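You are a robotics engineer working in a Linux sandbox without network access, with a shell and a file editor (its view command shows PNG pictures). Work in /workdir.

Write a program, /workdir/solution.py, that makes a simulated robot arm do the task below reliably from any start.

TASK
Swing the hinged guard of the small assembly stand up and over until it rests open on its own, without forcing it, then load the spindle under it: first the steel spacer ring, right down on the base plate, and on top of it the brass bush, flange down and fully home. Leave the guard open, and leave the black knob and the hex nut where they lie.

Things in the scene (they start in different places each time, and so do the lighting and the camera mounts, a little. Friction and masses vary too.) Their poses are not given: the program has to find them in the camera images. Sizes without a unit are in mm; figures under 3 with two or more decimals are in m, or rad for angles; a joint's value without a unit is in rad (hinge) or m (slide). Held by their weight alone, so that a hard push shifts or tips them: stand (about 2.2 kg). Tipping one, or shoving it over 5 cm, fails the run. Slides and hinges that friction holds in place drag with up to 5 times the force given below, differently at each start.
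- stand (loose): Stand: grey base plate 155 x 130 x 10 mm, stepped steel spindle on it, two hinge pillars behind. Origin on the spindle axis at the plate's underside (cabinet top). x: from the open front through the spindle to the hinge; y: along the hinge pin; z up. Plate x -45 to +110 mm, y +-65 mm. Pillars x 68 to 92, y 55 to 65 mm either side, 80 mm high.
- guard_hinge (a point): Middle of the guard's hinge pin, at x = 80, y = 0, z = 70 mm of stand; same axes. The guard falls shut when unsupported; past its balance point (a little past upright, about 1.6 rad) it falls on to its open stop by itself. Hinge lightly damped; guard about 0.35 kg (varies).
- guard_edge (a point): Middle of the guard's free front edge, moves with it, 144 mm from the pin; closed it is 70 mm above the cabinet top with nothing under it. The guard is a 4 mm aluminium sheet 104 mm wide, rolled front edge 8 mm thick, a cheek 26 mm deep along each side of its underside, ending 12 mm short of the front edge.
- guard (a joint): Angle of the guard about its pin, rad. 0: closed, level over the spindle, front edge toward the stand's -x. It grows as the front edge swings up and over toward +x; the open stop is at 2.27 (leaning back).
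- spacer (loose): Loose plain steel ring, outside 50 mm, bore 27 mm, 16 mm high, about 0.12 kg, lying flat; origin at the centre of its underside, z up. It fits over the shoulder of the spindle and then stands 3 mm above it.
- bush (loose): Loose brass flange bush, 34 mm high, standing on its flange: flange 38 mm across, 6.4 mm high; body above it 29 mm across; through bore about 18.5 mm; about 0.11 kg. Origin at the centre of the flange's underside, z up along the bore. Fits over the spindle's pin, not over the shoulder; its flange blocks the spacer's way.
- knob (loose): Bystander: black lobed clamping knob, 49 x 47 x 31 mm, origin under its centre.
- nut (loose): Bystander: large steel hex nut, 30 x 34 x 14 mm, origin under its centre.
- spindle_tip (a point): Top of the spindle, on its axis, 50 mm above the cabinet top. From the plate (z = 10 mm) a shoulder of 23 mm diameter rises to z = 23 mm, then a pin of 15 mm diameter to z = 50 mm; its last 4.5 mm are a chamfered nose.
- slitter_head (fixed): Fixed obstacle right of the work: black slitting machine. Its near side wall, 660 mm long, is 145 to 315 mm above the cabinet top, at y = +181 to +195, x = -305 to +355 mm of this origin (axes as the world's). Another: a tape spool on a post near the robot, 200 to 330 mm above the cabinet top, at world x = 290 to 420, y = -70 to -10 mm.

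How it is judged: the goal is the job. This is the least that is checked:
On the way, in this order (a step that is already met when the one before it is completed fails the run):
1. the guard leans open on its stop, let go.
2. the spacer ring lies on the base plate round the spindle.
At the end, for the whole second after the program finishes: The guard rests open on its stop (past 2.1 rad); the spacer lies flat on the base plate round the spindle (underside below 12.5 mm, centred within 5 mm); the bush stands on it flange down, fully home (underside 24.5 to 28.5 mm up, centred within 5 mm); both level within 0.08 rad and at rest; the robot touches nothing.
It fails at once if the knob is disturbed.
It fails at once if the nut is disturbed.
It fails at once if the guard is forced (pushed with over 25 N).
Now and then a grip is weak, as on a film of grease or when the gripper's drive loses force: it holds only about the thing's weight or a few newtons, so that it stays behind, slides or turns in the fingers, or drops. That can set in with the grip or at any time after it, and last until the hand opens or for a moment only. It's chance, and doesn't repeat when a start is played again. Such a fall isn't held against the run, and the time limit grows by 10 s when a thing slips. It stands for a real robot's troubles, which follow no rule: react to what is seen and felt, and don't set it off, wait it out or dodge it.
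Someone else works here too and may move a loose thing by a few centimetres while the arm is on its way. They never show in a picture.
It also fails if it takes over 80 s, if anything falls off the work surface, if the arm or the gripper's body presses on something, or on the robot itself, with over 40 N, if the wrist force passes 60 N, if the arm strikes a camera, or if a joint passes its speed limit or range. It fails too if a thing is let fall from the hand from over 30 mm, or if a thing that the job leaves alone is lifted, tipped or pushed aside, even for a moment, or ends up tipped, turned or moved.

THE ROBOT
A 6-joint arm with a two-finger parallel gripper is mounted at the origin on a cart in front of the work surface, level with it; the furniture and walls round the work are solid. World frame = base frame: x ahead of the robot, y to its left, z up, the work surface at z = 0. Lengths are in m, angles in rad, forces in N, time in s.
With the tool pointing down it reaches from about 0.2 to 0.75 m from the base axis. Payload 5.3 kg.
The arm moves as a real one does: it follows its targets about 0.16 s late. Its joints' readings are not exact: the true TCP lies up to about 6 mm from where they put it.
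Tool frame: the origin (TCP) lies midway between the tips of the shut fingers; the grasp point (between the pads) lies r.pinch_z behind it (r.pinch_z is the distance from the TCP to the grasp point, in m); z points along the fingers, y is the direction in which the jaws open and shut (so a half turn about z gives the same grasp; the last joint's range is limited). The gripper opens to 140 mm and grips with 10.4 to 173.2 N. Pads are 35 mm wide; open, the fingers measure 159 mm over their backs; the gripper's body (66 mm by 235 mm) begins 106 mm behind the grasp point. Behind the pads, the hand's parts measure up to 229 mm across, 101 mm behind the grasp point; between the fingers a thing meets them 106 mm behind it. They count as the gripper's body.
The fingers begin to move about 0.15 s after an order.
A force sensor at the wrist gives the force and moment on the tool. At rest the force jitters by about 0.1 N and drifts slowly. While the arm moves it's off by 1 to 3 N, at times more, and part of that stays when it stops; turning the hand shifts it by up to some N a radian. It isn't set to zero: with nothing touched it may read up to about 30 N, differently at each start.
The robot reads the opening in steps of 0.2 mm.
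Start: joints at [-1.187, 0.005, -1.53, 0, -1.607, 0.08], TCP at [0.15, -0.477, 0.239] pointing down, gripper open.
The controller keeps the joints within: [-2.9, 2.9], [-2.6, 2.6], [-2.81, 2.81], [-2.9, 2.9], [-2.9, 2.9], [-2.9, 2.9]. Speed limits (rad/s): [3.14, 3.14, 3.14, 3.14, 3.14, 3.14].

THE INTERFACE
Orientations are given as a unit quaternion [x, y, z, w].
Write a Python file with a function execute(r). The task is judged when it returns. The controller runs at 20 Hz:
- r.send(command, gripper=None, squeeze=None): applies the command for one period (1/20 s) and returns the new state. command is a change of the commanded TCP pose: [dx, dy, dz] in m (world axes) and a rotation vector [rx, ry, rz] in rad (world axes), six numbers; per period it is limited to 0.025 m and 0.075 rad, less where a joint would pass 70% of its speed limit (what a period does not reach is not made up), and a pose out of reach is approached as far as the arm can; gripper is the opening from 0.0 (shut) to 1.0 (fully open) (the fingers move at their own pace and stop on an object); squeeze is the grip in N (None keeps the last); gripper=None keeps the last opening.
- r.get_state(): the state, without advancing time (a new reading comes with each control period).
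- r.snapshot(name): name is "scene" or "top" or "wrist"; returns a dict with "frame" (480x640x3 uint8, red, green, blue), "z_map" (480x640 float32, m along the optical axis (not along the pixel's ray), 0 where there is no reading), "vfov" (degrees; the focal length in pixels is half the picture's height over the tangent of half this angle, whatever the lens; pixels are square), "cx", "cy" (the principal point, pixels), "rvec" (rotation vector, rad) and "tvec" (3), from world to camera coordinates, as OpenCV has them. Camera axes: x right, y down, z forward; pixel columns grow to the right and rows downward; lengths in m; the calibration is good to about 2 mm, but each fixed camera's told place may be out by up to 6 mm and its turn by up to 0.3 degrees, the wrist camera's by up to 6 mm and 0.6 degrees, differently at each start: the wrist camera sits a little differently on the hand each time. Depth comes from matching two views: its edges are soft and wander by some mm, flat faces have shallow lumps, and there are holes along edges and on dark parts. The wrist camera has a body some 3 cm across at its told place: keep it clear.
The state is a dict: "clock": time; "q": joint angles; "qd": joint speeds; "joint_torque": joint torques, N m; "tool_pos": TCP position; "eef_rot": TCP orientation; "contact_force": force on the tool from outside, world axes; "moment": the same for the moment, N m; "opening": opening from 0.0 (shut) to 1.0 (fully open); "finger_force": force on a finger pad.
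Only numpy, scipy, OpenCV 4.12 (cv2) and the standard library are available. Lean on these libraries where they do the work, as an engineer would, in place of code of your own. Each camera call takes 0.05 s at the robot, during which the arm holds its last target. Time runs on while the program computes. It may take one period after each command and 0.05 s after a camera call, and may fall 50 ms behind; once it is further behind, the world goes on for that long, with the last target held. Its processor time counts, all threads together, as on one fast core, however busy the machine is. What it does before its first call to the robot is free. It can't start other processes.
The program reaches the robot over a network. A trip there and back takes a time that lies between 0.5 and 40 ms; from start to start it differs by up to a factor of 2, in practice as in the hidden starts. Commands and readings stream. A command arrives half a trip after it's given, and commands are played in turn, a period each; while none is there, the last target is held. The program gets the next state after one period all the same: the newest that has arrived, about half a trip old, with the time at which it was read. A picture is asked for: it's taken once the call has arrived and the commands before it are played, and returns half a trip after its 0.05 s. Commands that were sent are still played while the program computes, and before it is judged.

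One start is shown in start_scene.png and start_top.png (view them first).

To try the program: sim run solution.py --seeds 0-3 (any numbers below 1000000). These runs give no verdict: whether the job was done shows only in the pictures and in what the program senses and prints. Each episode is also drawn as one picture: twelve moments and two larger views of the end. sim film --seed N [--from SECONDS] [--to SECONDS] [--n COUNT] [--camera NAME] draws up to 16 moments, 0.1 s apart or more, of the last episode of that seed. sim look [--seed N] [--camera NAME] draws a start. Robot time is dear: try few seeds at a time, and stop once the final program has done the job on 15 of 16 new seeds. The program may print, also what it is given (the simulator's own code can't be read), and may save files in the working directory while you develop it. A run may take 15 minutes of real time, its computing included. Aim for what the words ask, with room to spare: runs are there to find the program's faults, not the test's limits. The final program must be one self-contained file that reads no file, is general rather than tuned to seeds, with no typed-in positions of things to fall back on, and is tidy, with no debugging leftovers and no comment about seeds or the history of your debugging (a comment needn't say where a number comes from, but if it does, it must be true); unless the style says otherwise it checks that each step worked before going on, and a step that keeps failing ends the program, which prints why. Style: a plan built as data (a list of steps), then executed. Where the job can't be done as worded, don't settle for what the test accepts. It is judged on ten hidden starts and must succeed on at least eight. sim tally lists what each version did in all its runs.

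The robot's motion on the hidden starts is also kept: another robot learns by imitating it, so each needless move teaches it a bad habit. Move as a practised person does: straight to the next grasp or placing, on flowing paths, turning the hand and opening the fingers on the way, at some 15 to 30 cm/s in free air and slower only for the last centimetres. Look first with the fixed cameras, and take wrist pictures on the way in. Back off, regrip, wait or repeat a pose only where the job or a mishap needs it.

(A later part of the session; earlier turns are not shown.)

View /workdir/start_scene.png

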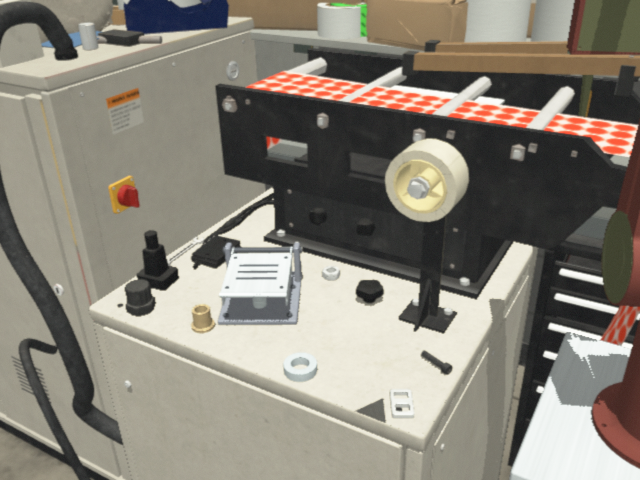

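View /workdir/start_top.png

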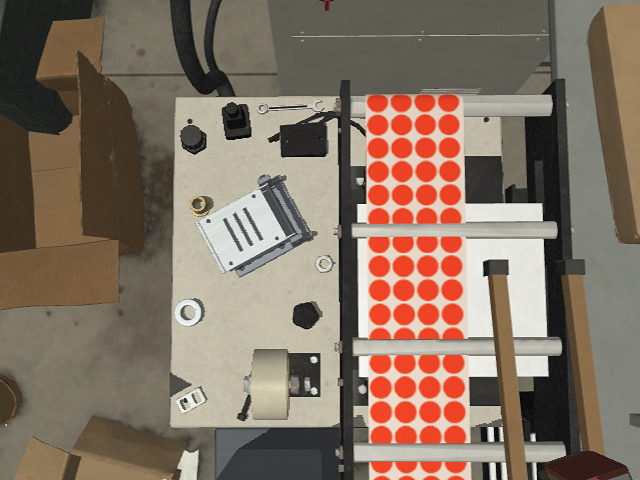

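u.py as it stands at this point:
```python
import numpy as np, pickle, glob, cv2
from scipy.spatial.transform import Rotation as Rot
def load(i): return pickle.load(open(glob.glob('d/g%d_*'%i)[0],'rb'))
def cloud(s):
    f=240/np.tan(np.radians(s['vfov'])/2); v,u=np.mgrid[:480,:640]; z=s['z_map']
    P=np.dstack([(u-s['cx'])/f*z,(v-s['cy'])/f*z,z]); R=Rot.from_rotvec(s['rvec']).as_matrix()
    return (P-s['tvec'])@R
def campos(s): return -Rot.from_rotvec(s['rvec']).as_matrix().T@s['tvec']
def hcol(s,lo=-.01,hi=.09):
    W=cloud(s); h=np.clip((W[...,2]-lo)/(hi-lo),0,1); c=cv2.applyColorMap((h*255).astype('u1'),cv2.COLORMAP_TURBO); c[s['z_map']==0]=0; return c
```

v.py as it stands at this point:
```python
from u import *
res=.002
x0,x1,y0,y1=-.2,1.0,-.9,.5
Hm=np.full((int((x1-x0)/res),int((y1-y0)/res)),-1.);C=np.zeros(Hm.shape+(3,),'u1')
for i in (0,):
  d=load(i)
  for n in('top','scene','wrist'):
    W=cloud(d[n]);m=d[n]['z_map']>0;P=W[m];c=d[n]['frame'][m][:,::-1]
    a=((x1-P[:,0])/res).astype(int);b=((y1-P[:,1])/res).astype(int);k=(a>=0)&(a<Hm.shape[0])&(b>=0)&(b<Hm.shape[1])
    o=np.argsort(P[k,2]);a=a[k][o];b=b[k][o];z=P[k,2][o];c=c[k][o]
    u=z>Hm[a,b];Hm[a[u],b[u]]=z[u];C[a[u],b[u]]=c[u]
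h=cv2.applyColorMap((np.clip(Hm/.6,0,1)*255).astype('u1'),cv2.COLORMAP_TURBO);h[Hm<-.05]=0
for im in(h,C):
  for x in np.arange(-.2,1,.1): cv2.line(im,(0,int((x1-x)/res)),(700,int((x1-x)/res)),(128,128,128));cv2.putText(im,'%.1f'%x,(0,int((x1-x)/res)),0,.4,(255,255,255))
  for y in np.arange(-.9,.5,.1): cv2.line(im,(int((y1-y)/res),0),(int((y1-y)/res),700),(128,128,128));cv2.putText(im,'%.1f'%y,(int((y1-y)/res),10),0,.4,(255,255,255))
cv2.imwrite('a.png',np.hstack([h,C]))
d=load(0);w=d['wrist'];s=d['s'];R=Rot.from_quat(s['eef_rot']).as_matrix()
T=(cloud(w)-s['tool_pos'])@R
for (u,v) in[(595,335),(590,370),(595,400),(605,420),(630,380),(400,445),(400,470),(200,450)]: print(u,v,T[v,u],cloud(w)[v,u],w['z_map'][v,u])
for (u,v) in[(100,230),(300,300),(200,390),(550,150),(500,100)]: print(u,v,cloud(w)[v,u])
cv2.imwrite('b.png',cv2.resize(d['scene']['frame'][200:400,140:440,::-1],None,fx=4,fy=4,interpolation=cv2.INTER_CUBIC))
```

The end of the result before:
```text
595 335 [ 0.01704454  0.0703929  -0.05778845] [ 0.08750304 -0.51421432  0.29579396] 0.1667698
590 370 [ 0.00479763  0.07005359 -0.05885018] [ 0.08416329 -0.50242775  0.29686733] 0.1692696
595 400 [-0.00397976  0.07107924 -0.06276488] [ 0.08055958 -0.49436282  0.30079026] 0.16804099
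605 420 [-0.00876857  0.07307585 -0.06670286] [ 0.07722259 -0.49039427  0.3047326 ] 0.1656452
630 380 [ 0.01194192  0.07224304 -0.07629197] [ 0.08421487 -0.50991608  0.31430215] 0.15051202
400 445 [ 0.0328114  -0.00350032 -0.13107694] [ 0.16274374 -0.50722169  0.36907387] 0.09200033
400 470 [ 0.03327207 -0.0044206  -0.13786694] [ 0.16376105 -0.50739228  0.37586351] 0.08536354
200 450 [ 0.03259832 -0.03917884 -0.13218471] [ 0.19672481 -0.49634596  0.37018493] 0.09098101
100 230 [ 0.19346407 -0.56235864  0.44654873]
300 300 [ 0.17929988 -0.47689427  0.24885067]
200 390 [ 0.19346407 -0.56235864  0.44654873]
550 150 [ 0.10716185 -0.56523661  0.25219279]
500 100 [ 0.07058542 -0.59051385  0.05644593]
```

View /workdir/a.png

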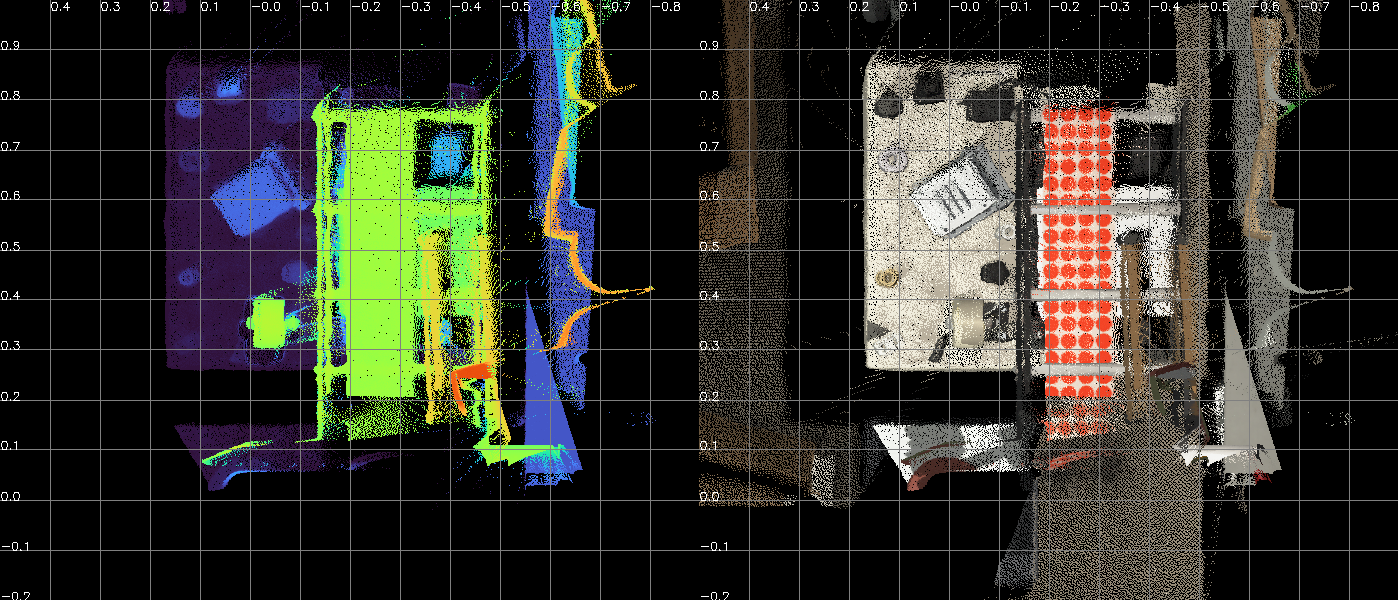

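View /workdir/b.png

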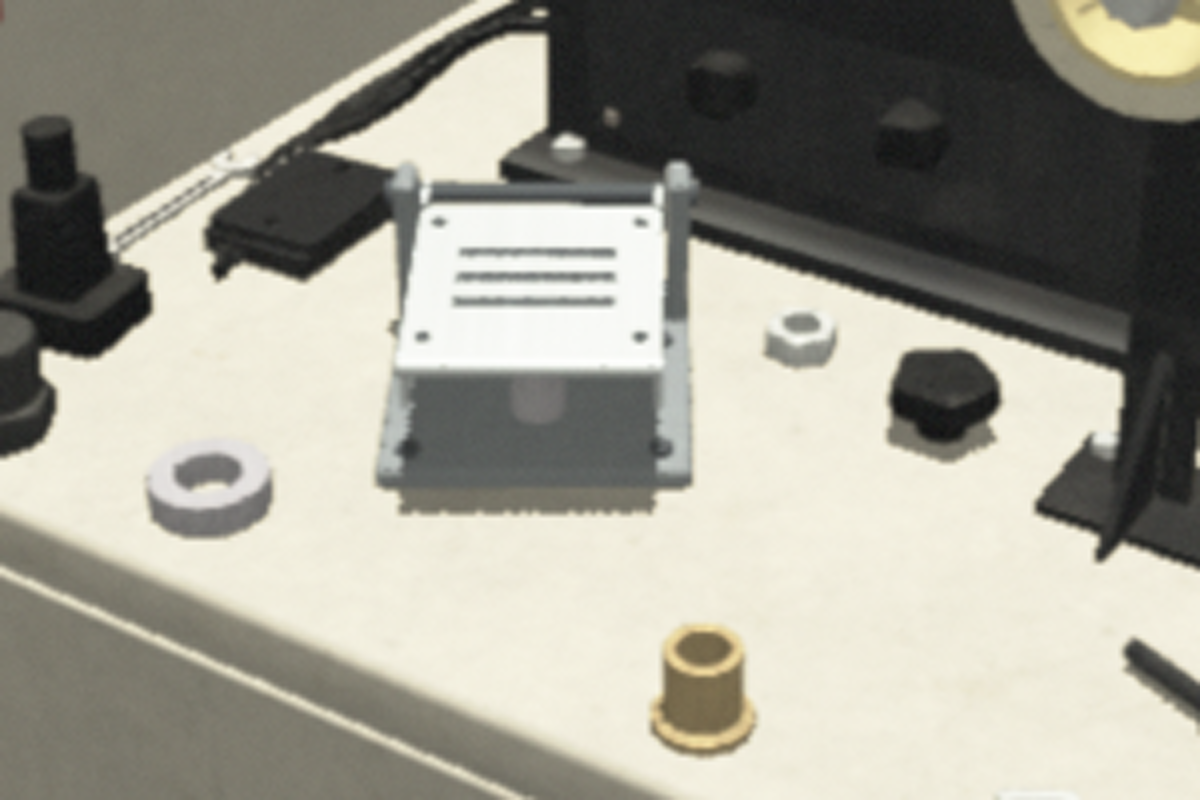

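```bash
cd /workdir; cat > v.py <<'E'
from u import *
for i in range(8):
    d=load(i);W=cloud(d['top']);ok=d['top']['z_map']>0
    m=ok&(abs(W[...,2]-.072)<.015)&(W[...,0]>.45)&(W[...,0]<.75)&(W[...,1]>-.125)&(W[...,1]<.12)
    m=cv2.morphologyEx(m.astype('u1'),cv2.MORPH_CLOSE,np.ones((3,3)));m=cv2.morphologyEx(m,cv2.MORPH_OPEN,np.ones((9,9)))>0
    P=W[m&ok];r=cv2.minAreaRect((P[:,:2]*1000).astype('f4'));print(i,np.round(r[0]),np.round(r[1]),round(r[2]),np.median(P[:,2]).round(4))
    S=cloud(d['scene']);ok=d['scene']['z_map']>0
    m=ok&(S[...,2]>.24)&(S[...,2]<.3)&(S[...,0]>.5)&(S[...,0]<.75)&(S[...,1]>-.25);print('  wall y',np.percentile(S[m][:,1],[10,50,90]).round(3))
d=load(0);S=cloud(d['scene'])
for u,v in[(230,90),(232,170),(268,138),(268,163),(315,150),(315,172),(352,155),(352,180),(290,220),(400,240)]:print(u,v,S[v,u].round(3))
W=cloud(d['top'])
for u,v in[(273,174),(310,232),(208,223),(240,268)]:print(W[v,u].round(3))
E
python3 v.py; sim look --seed 0 --camera wrist; sim look --seed 0
```

```text
0 [605. -22.] [114. 154.] 25 0.0726
  wall y [-0.142 -0.138 -0.135]
1 [592.   9.] [117. 152.] 26 0.0697
  wall y [-0.226 -0.142 -0.139]
2 [618.  12.] [101. 129.] 42 0.0668
  wall y [-0.222 -0.144 -0.141]
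3 [576.  21.] [106. 131.] 35 0.0742
  wall y [-0.215 -0.15  -0.148]
4 [586.  -4.] [104. 131.] 30 0.0712
  wall y [-0.148 -0.144 -0.14 ]
5 [570.  17.] [105. 128.] 38 0.0701
  wall y [-0.144 -0.141 -0.137]
6 [600.  16.] [115. 164.] 43 0.0751
  wall y [-0.148 -0.144 -0.142]
7 [584.   4.] [105. 128.] 20 0.072
  wall y [-0.217 -0.145 -0.142]
230 90 [ 0.784 -0.14   0.313]
232 170 [ 0.79  -0.141  0.161]
268 138 [ 0.704 -0.139  0.241]
268 163 [ 0.704 -0.136  0.195]
315 150 [ 0.614 -0.149  0.234]
315 172 [ 0.604 -0.133  0.201]
352 155 [ 0.538 -0.141  0.243]
352 180 [ 0.538 -0.143  0.198]
290 220 [ 0.692 -0.188  0.064]
400 240 [ 0.46  -0.188  0.086]
[ 0.691 -0.045  0.079]
[ 0.587 -0.108  0.082]
[ 0.425 -0.108  1.397]
[0.528 0.016 0.059]
picture: /workdir/pics/look_1.png
picture: /workdir/pics/look_2.png
```

```bash
cd /workdir; cat > ex.py <<'E'
import numpy as np, pickle, cv2
from scipy.spatial.transform import Rotation as Rot
def rot(yaw,tilt): return Rot.from_euler('ZYX',[yaw,tilt,np.pi])
def cloud(s):
    f=240/np.tan(np.radians(s['vfov'])/2); v,u=np.mgrid[:480,:640]; z=s['z_map']
    P=np.dstack([(u-s['cx'])/f*z,(v-s['cy'])/f*z,z]); R=Rot.from_rotvec(s['rvec']).as_matrix()
    return (P-s['tvec'])@R
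class A:
    def __init__(s,r):
        s.r=r; s.s=r.get_state(); R=Rot.from_quat(s.s['eef_rot']); s.R=R; m=R.as_matrix()
        s.p=np.r_[s.s['tool_pos'],np.arctan2(m[1,0],m[0,0]),0]; s.log=[]; s.pics=[]
    def step(s,p,g=None,sq=None):
        R=rot(*p[3:]); s.s=s.r.send(np.r_[p[:3]-s.p[:3],(R*s.R.inv()).as_rotvec()],g,sq); s.p=np.array(p); s.R=R; s.log.append((s.p,s.s))
    def go(s,p,v=.2,g=None,sq=None):
        p=np.array(p,float);a=s.p.copy();T=max(np.linalg.norm(p[:3]-a[:3])/v,np.linalg.norm(p[3:]-a[3:])/.85,.3);n=int(T*20)+1
        for i in range(1,n+1): s.step(a+(p-a)*(1-np.cos(np.pi*i/n))/2,g,sq)
    def wait(s,n,g=None,sq=None):
        for i in range(n): s.step(s.p,g,sq)
    def pic(s,tag,cam='wrist'):
        w=s.r.snapshot(cam); s.pics.append((tag,w,s.s))
    def save(s,n): pickle.dump((s.log,s.pics),open(n,'wb'))
def execute(r):
    a=A(r); a.pic('top','top')
    # seed 3 survey, numbers from the offline look
    o=np.array([.578,.019]);yaw=np.radians(-55);ex=np.array([np.cos(yaw),np.sin(yaw)]);Y=yaw+np.pi
    P=lambda x,z,t:np.r_[o+x*ex,z,Y,t]
    p=a.p.copy();p[2]=.45;a.go(p)
    a.go([.48,.1,.42,Y,0],g=0,sq=20);a.wait(6);a.pic('hi')
    a.go(P(-.09,.2,.5));a.pic('mid_moving');a.wait(8);a.pic('mid')
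    a.go(P(-.10,.11,.87));a.wait(8);a.pic('low');a.pic('sc','scene')
    a.go(P(-.10,.16,0));a.wait(8)
    for g in(0,.2,.36,.5,.6,.8):
        a.wait(14,g);a.pic('g%.2f'%g)
    a.go([.67,.12,.10,Y,0],g=.55);a.wait(8);a.pic('ring');a.pic('sc','scene');a.pic('top2','top')
    a.go([.67,.12,.16,Y,0]);a.go([.45,.12,.16,Y,0]);a.go([.45,.12,.10,Y,0]);a.wait(8);a.pic('bush')
    a.save('d/e1.pk')
E
python3 -c "
from ex import *
print(rot(2,.8).as_matrix())"; sim run ex.py --seeds 3; ls pics
```

```text
[[-2.89932293e-01  9.09297427e-01  2.98525468e-01]
 [ 6.33513618e-01  4.16146837e-01 -6.52290048e-01]
 [-7.17356091e-01  1.11022302e-16 -6.96706709e-01]]
seed 3: ran (19.24 s)
  peaks (forces smoothed over 0.04 s; joint_speed as a share of its limit): {'wrist_N': 3.66, 'joint_speed': 0.48}; upsets: ['stand was moved 25 mm at 6.5 s']
seed 3 drawn, picture: /workdir/pics/film_9_3.png
1 run
film_9_3.png
look_1.png
look_2.png
```

View /workdir/pics/film_9_3.png

```bash
cd /workdir; cat > show.py <<'E'
from u import *
import sys
log,pics=pickle.load(open(sys.argv[1],'rb'))
ims=[]
for t,w,s in pics[int(sys.argv[2]):int(sys.argv[3])]:
    im=w['frame'][...,::-1].copy();cv2.putText(im,'%s %.2f o%.3f'%(t,s['clock'],s['opening']),(5,20),0,.6,(0,0,255),2);ims.append(im)
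while len(ims)%3:ims.append(ims[0]*0)
cv2.imwrite('a.png',np.vstack([np.hstack(ims[i:i+3]) for i in range(0,len(ims),3)]))
E
python3 show.py d/e1.pk 1 16
```

View /workdir/a.png

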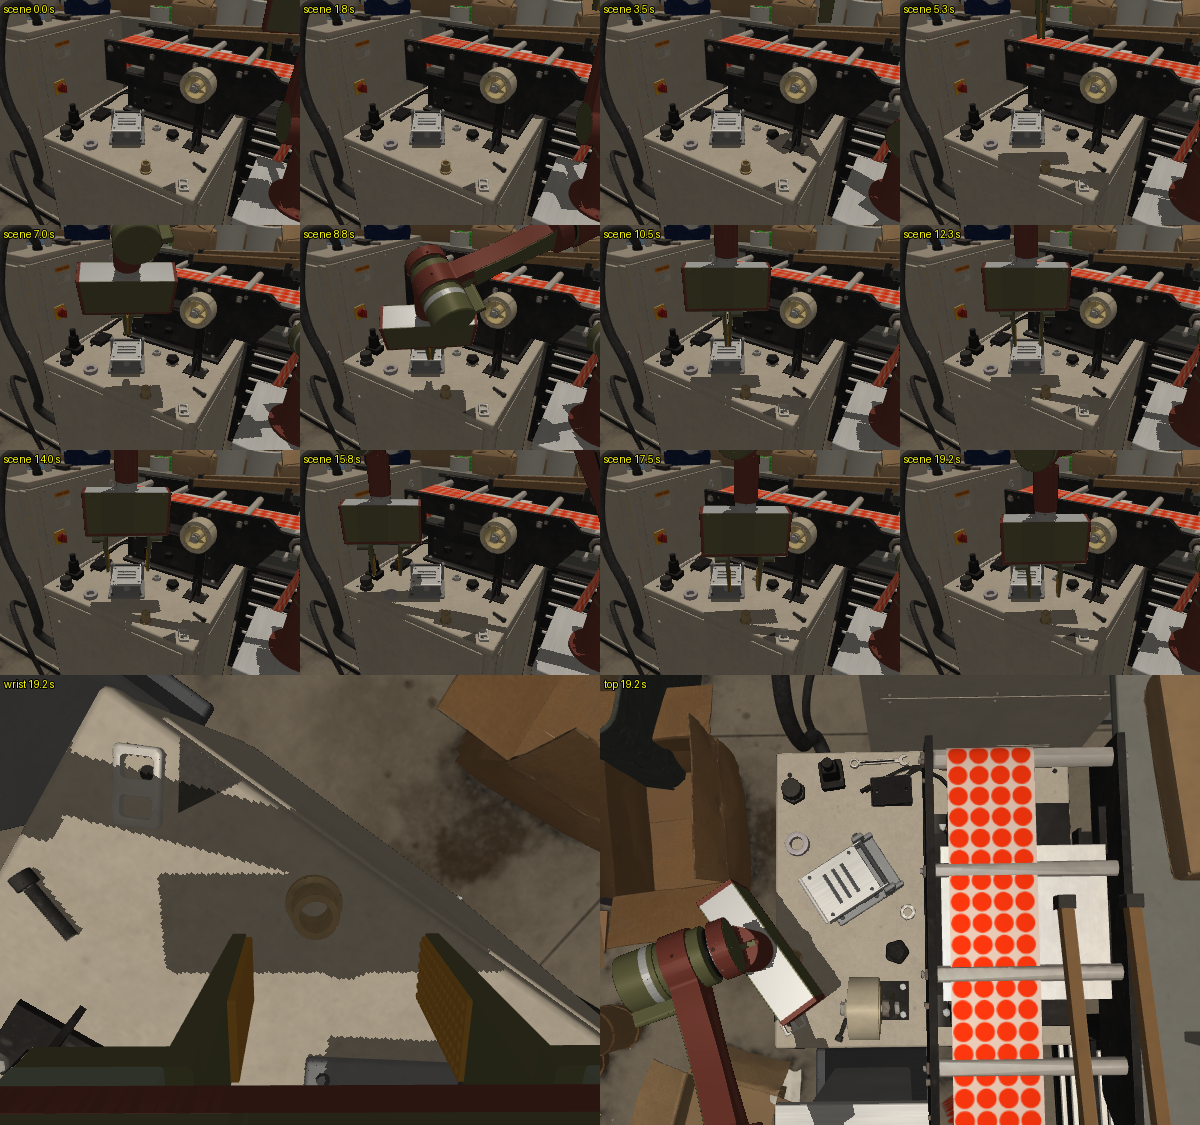

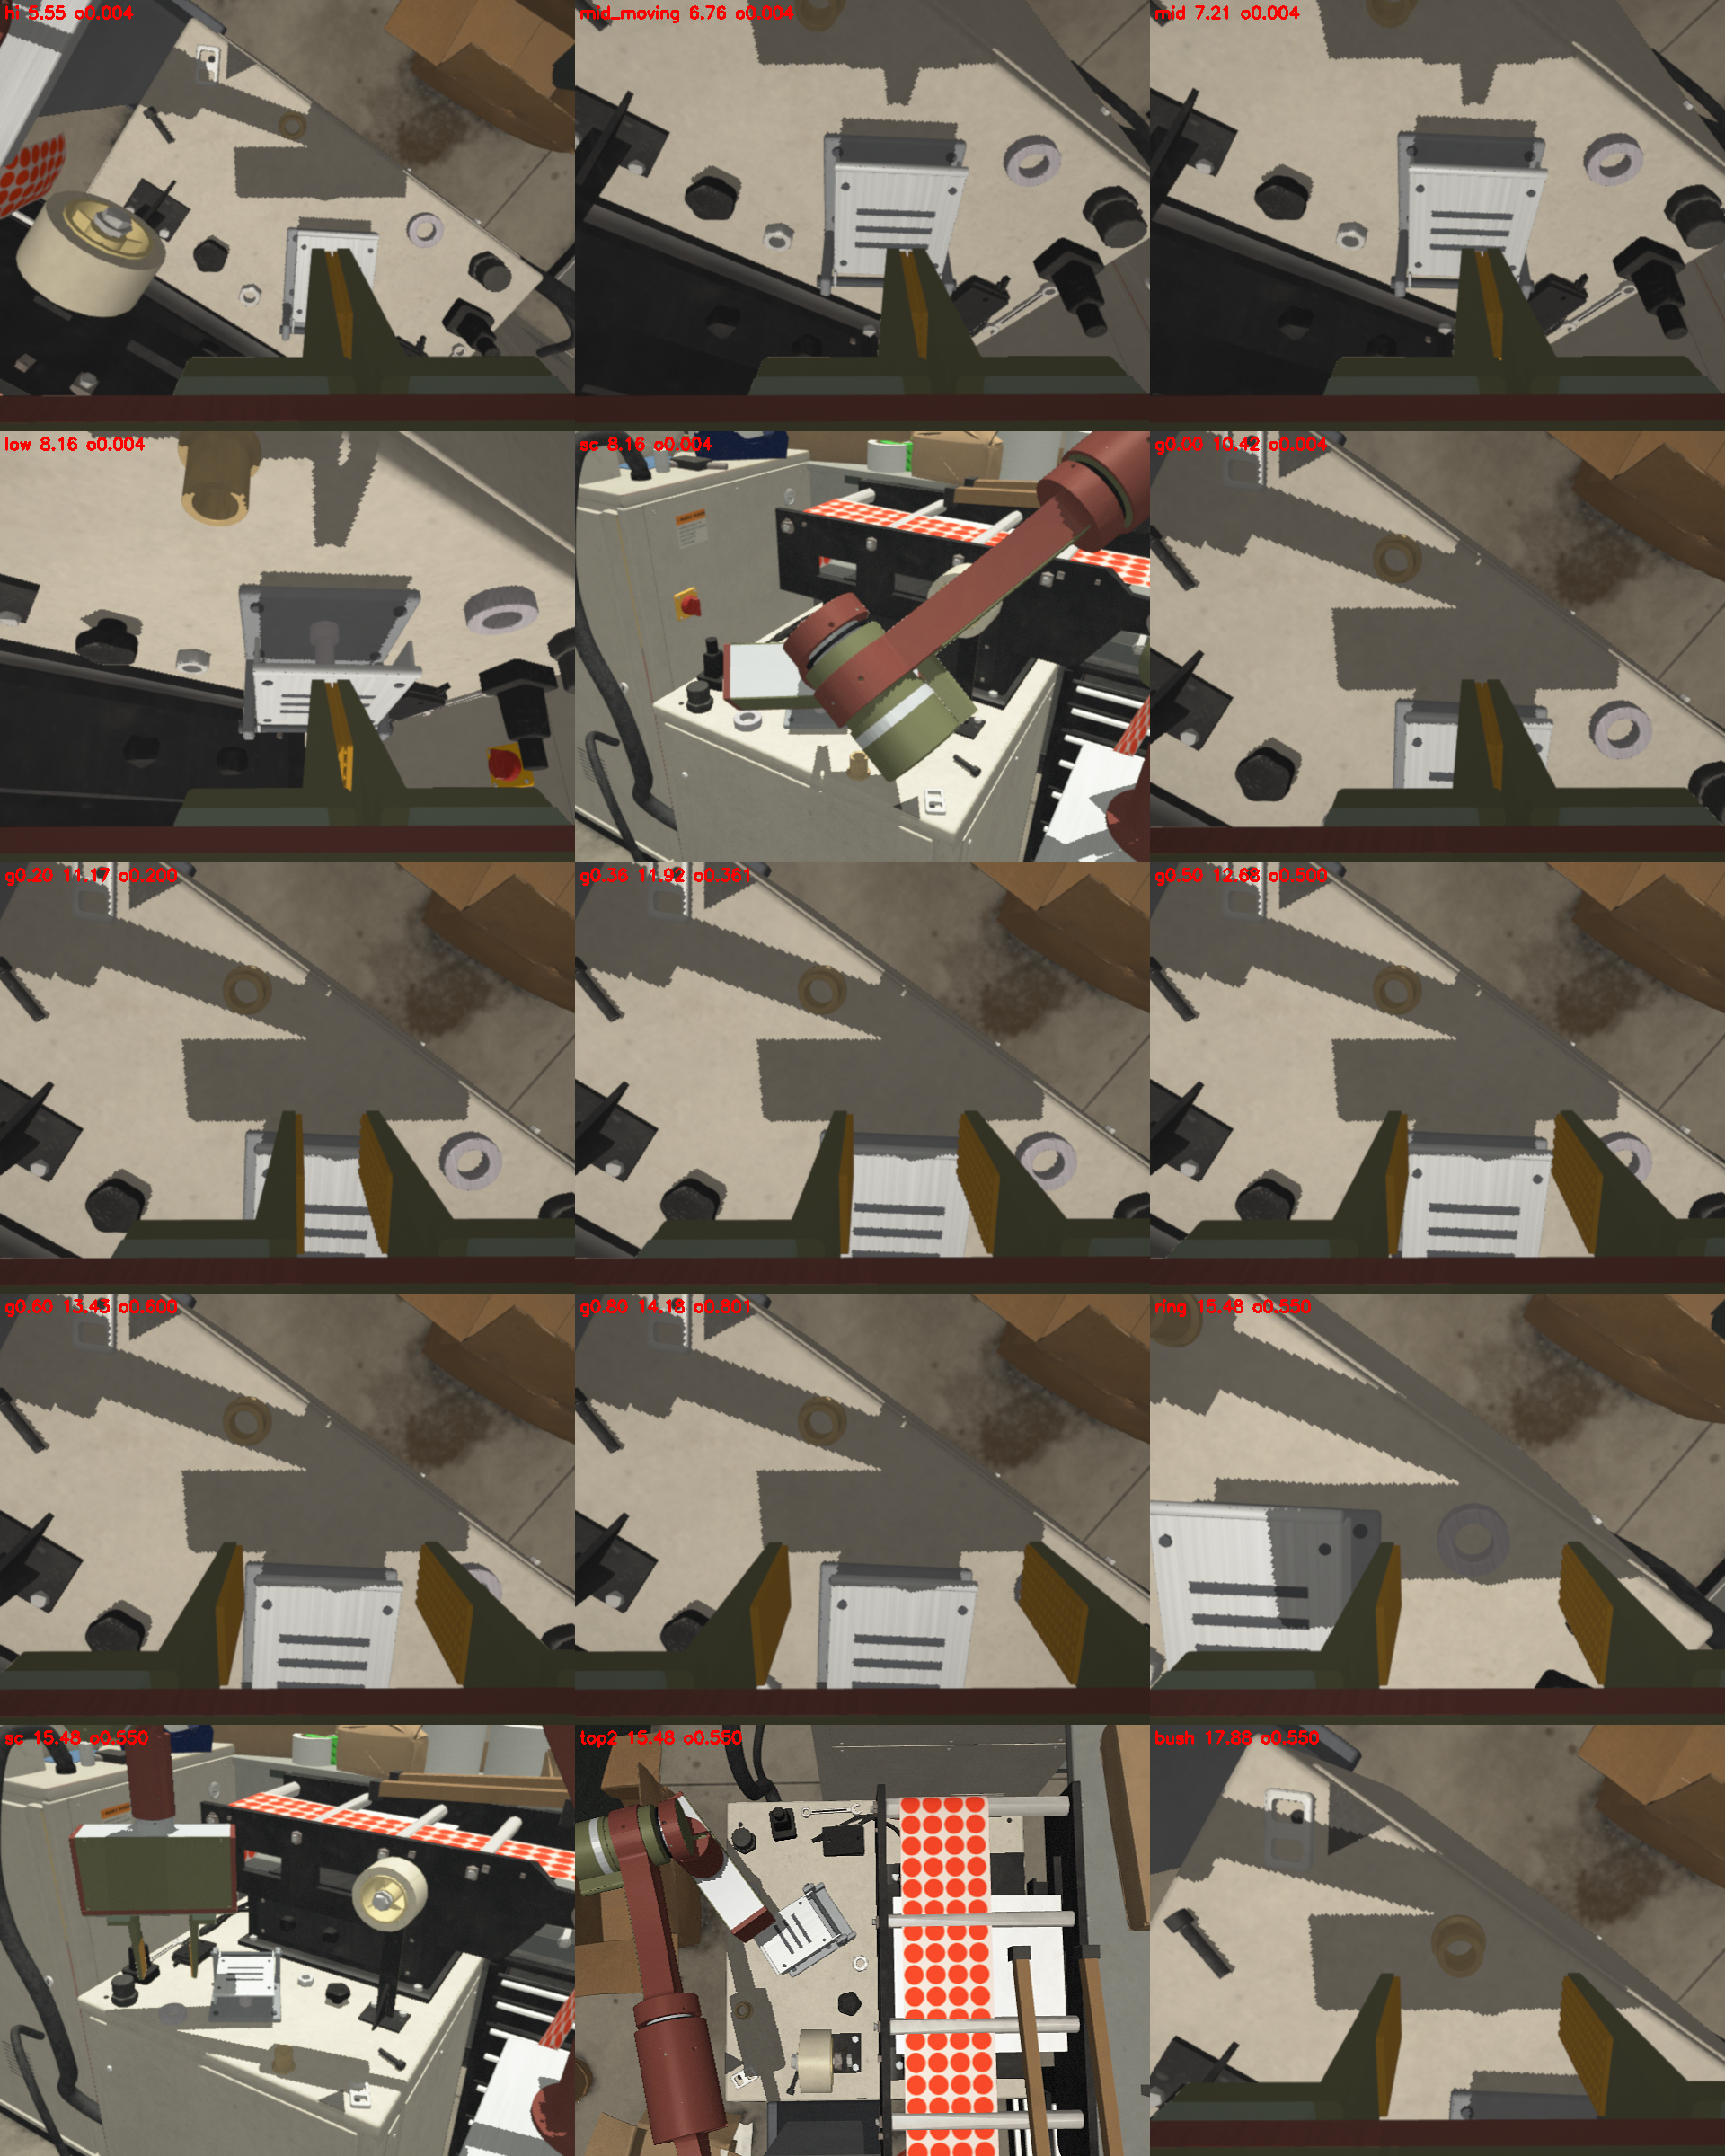

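```bash
cd /workdir; cat > v.py <<'E'
from u import *
np.set_printoptions(precision=4,suppress=True,linewidth=150)
log,pics=pickle.load(open('d/e1.pk','rb'))
Q=np.array([s['q'] for p,s in log]);print(Q.min(0),Q.max(0))
ims=[]
for t,w,s in pics:
    if t in('top','top2','sc'):continue
    W=cloud(w);m=(w['z_map']>0)&(abs(W[...,2])<.012)&(W[...,0]>.3)&(abs(W[...,1])<.15)
    P=W[m][::5]
    A=np.c_[P[:,:2]-s['tool_pos'][:2],np.ones(len(P))];k=np.ones(len(P),bool)
    for _ in range(4):c=np.linalg.lstsq(A[k],P[k,2],rcond=None)[0];e=P[:,2]-A@c;k=abs(e)<2.5*e[k].std()
    R=Rot.from_quat(s['eef_rot']).as_matrix()
    print(t,c,e[k].std().round(4),R.T@(campos(w)-s['tool_pos']),s['q'],s['contact_force'].round(1))
    if t in('mid','low','ring','bush'): ims.append(hcol(w,-.005,.08 if t in('mid','low') else .04))
    if t in('g0.00','g0.50'):
        T=(W-s['tool_pos'])@R;c=cv2.applyColorMap((np.clip((T[...,2]+.06)/.08,0,1)*255).astype('u1'),cv2.COLORMAP_TURBO);c[w['z_map']==0]=0;ims.append(c)
cv2.imwrite('a.png',np.vstack([np.hstack(ims[:3]),np.hstack(ims[3:])]))
d={t:w for t,w,s in pics}
z=lambda t,a,b,c,e:cv2.resize(d[t]['frame'][a:b,c:e,::-1],None,fx=5,fy=5,interpolation=0)
cv2.imwrite('b.png',np.vstack([np.hstack([z('g0.00',250,390,300,440),z('low',250,390,300,440)]),np.hstack([z('ring',210,350,290,430),z('bush',190,330,270,410)])]))
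for i in range(0,len(log),12):print(log[i][1]['clock'].__round__(2),log[i][0][:3]-log[i][1]['tool_pos'],log[i][1]['contact_force'].round(1),round(log[i][1]['opening'],3))
E
python3 v.py
```

View /workdir/a.png

View /workdir/b.png

```text
[-1.1868 -0.198  -2.019  -0.8529 -2.0585 -1.9467] [ 0.8793  0.4931 -0.9339  0.001  -1.3005  0.0802]
hi [-0.0037 -0.0106  0.0059] 0.0011 [ 0.0945 -0.0163 -0.2086] [ 0.2856  0.0872 -1.0662  0.0002 -1.9892 -1.8952] [ 3.3 -2.8 -0.2]
mid_moving [ 0.0005 -0.0093  0.005 ] 0.0008 [ 0.0946 -0.0163 -0.2086] [ 0.6196 -0.0291 -1.7551 -0.4717 -1.433  -1.4922] [ 3.9 -0.8 -0.8]
mid [ 0.0007 -0.0093  0.0049] 0.0008 [ 0.0945 -0.0163 -0.2086] [ 0.6359 -0.022  -1.7905 -0.5052 -1.4079 -1.453 ] [ 2.9 -2.5  0.5]
low [ 0.0034 -0.0066  0.0039] 0.0006 [ 0.0945 -0.0163 -0.2086] [ 0.8792  0.1733 -2.0187 -0.8523 -1.3561 -0.9306] [ 2.6 -2.4  0.6]
g0.00 [-0.0038 -0.0101  0.0044] 0.0008 [ 0.0945 -0.0163 -0.2086] [ 0.2657  0.0901 -1.5989  0.0008 -1.4528 -1.916 ] [ 2.8 -2.7  0.1]
g0.20 [-0.0038 -0.0102  0.0044] 0.0008 [ 0.0945 -0.0163 -0.2086] [ 0.2657  0.0901 -1.5988  0.0009 -1.4528 -1.916 ] [ 2.9 -2.5  0. ]
g0.36 [-0.0039 -0.0103  0.0044] 0.0007 [ 0.0945 -0.0163 -0.2086] [ 0.2657  0.0901 -1.5988  0.0009 -1.4528 -1.916 ] [ 2.9 -2.5  0. ]
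g0.50 [-0.0038 -0.0106  0.0043] 0.0008 [ 0.0946 -0.0163 -0.2086] [ 0.2657  0.0901 -1.5989  0.0009 -1.4528 -1.916 ] [ 2.9 -2.5  0. ]
g0.60 [-0.0038 -0.0105  0.0043] 0.0007 [ 0.0945 -0.0163 -0.2086] [ 0.2657  0.0901 -1.5989  0.0009 -1.4528 -1.916 ] [ 2.8 -2.4  0. ]
g0.80 [-0.0038 -0.0105  0.0044] 0.0008 [ 0.0945 -0.0163 -0.2086] [ 0.2657  0.0902 -1.5989  0.0009 -1.4528 -1.916 ] [ 2.9 -2.5  0. ]
ring [-0.0039 -0.0106  0.0037] 0.0007 [ 0.0945 -0.0163 -0.2086] [ 0.2351  0.4927 -1.2246  0.0009 -1.4264 -1.9467] [ 3.3 -2.6  0.1]
bush [-0.0037 -0.0098  0.0042] 0.0007 [ 0.0946 -0.0163 -0.2085] [ 0.3448 -0.0476 -1.8582  0.0009 -1.3284 -1.8369] [ 2.9 -2.3 -0.3]
0.1 [ 0.     -0.      0.0011] [ 4.6 -0.   0.4] 0.999
0.7 [-0.0005  0.0013  0.0414] [5.1 0.9 0.2] 0.999
1.3 [ 0.001   0.002  -0.0007] [ 4.6 -0.3  0.9] 0.999
1.9 [ 0.0099  0.0141 -0.0007] [ 4.4 -1.3 -1.6] 0.005
2.5 [ 0.0167  0.0255 -0.0018] [ 3.1 -1.4 -0. ] 0.004
3.1 [ 0.0206  0.032  -0.0024] [-0.9 -0.2 -0.8] 0.004
3.7 [ 0.0234  0.0317 -0.0025] [ 3.4 -0.5 -0.3] 0.004
4.3 [ 0.0199  0.0256 -0.0019] [ 3.6 -2.2  0.5] 0.004
4.9 [ 0.0126  0.0135 -0.0015] [ 2.3 -1.1 -0.6] 0.004
5.5 [ 0.0005  0.0009 -0.0005] [ 3.  -2.7 -0. ] 0.004
6.16 [ 0.0065 -0.0041 -0.0402] [ 2.1 -4.6  1.2] 0.004
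6.76 [ 0.0016 -0.0027 -0.0142] [ 3.9 -0.8 -0.8] 0.004
7.46 [-0.0018  0.0022 -0.0255] [ 3.5 -3.5  4.2] 0.004
8.06 [-0.0001 -0.0001 -0.0007] [ 2.8 -2.3  0.5] 0.004
8.77 [0.0032 0.0043 0.0161] [ 1.5 -0.6  0. ] 0.004
9.37 [0.0001 0.0009 0.0047] [ 3.  -3.3  0.5] 0.004
9.97 [-0.0001  0.0003 -0.0003] [ 3.  -2.8 -0.1] 0.004
10.62 [-0.      0.0003 -0.0005] [ 2.8 -2.7  0. ] 0.004
11.27 [-0.      0.0003 -0.0005] [ 2.8 -2.6  0.1] 0.2
11.87 [-0.      0.0003 -0.0005] [ 2.9 -2.6 -0. ] 0.361
12.53 [-0.      0.0003 -0.0005] [ 2.8 -2.5  0. ] 0.5
13.18 [-0.      0.0003 -0.0005] [ 3.  -2.5  0. ] 0.599
13.82 [-0.      0.0003 -0.0005] [ 2.9 -2.6  0. ] 0.792
14.48 [ 0.0231  0.0034 -0.0096] [ 1.5 -2.3  0. ] 0.668
15.08 [ 0.0173  0.003  -0.0061] [ 4.2 -3.4 -0.2] 0.55
15.83 [-0.0027 -0.0004  0.0298] [ 3.5 -2.2 -2.9] 0.55
16.43 [-0.0364  0.0039 -0.0014] [ 2.9 -2.6  0.8] 0.55
17.03 [-0.0236  0.0029 -0.0035] [ 1.6 -2.2  1.7] 0.55
17.63 [-0.001   0.0008 -0.0087] [ 3.  -2.7 -1.3] 0.55
```

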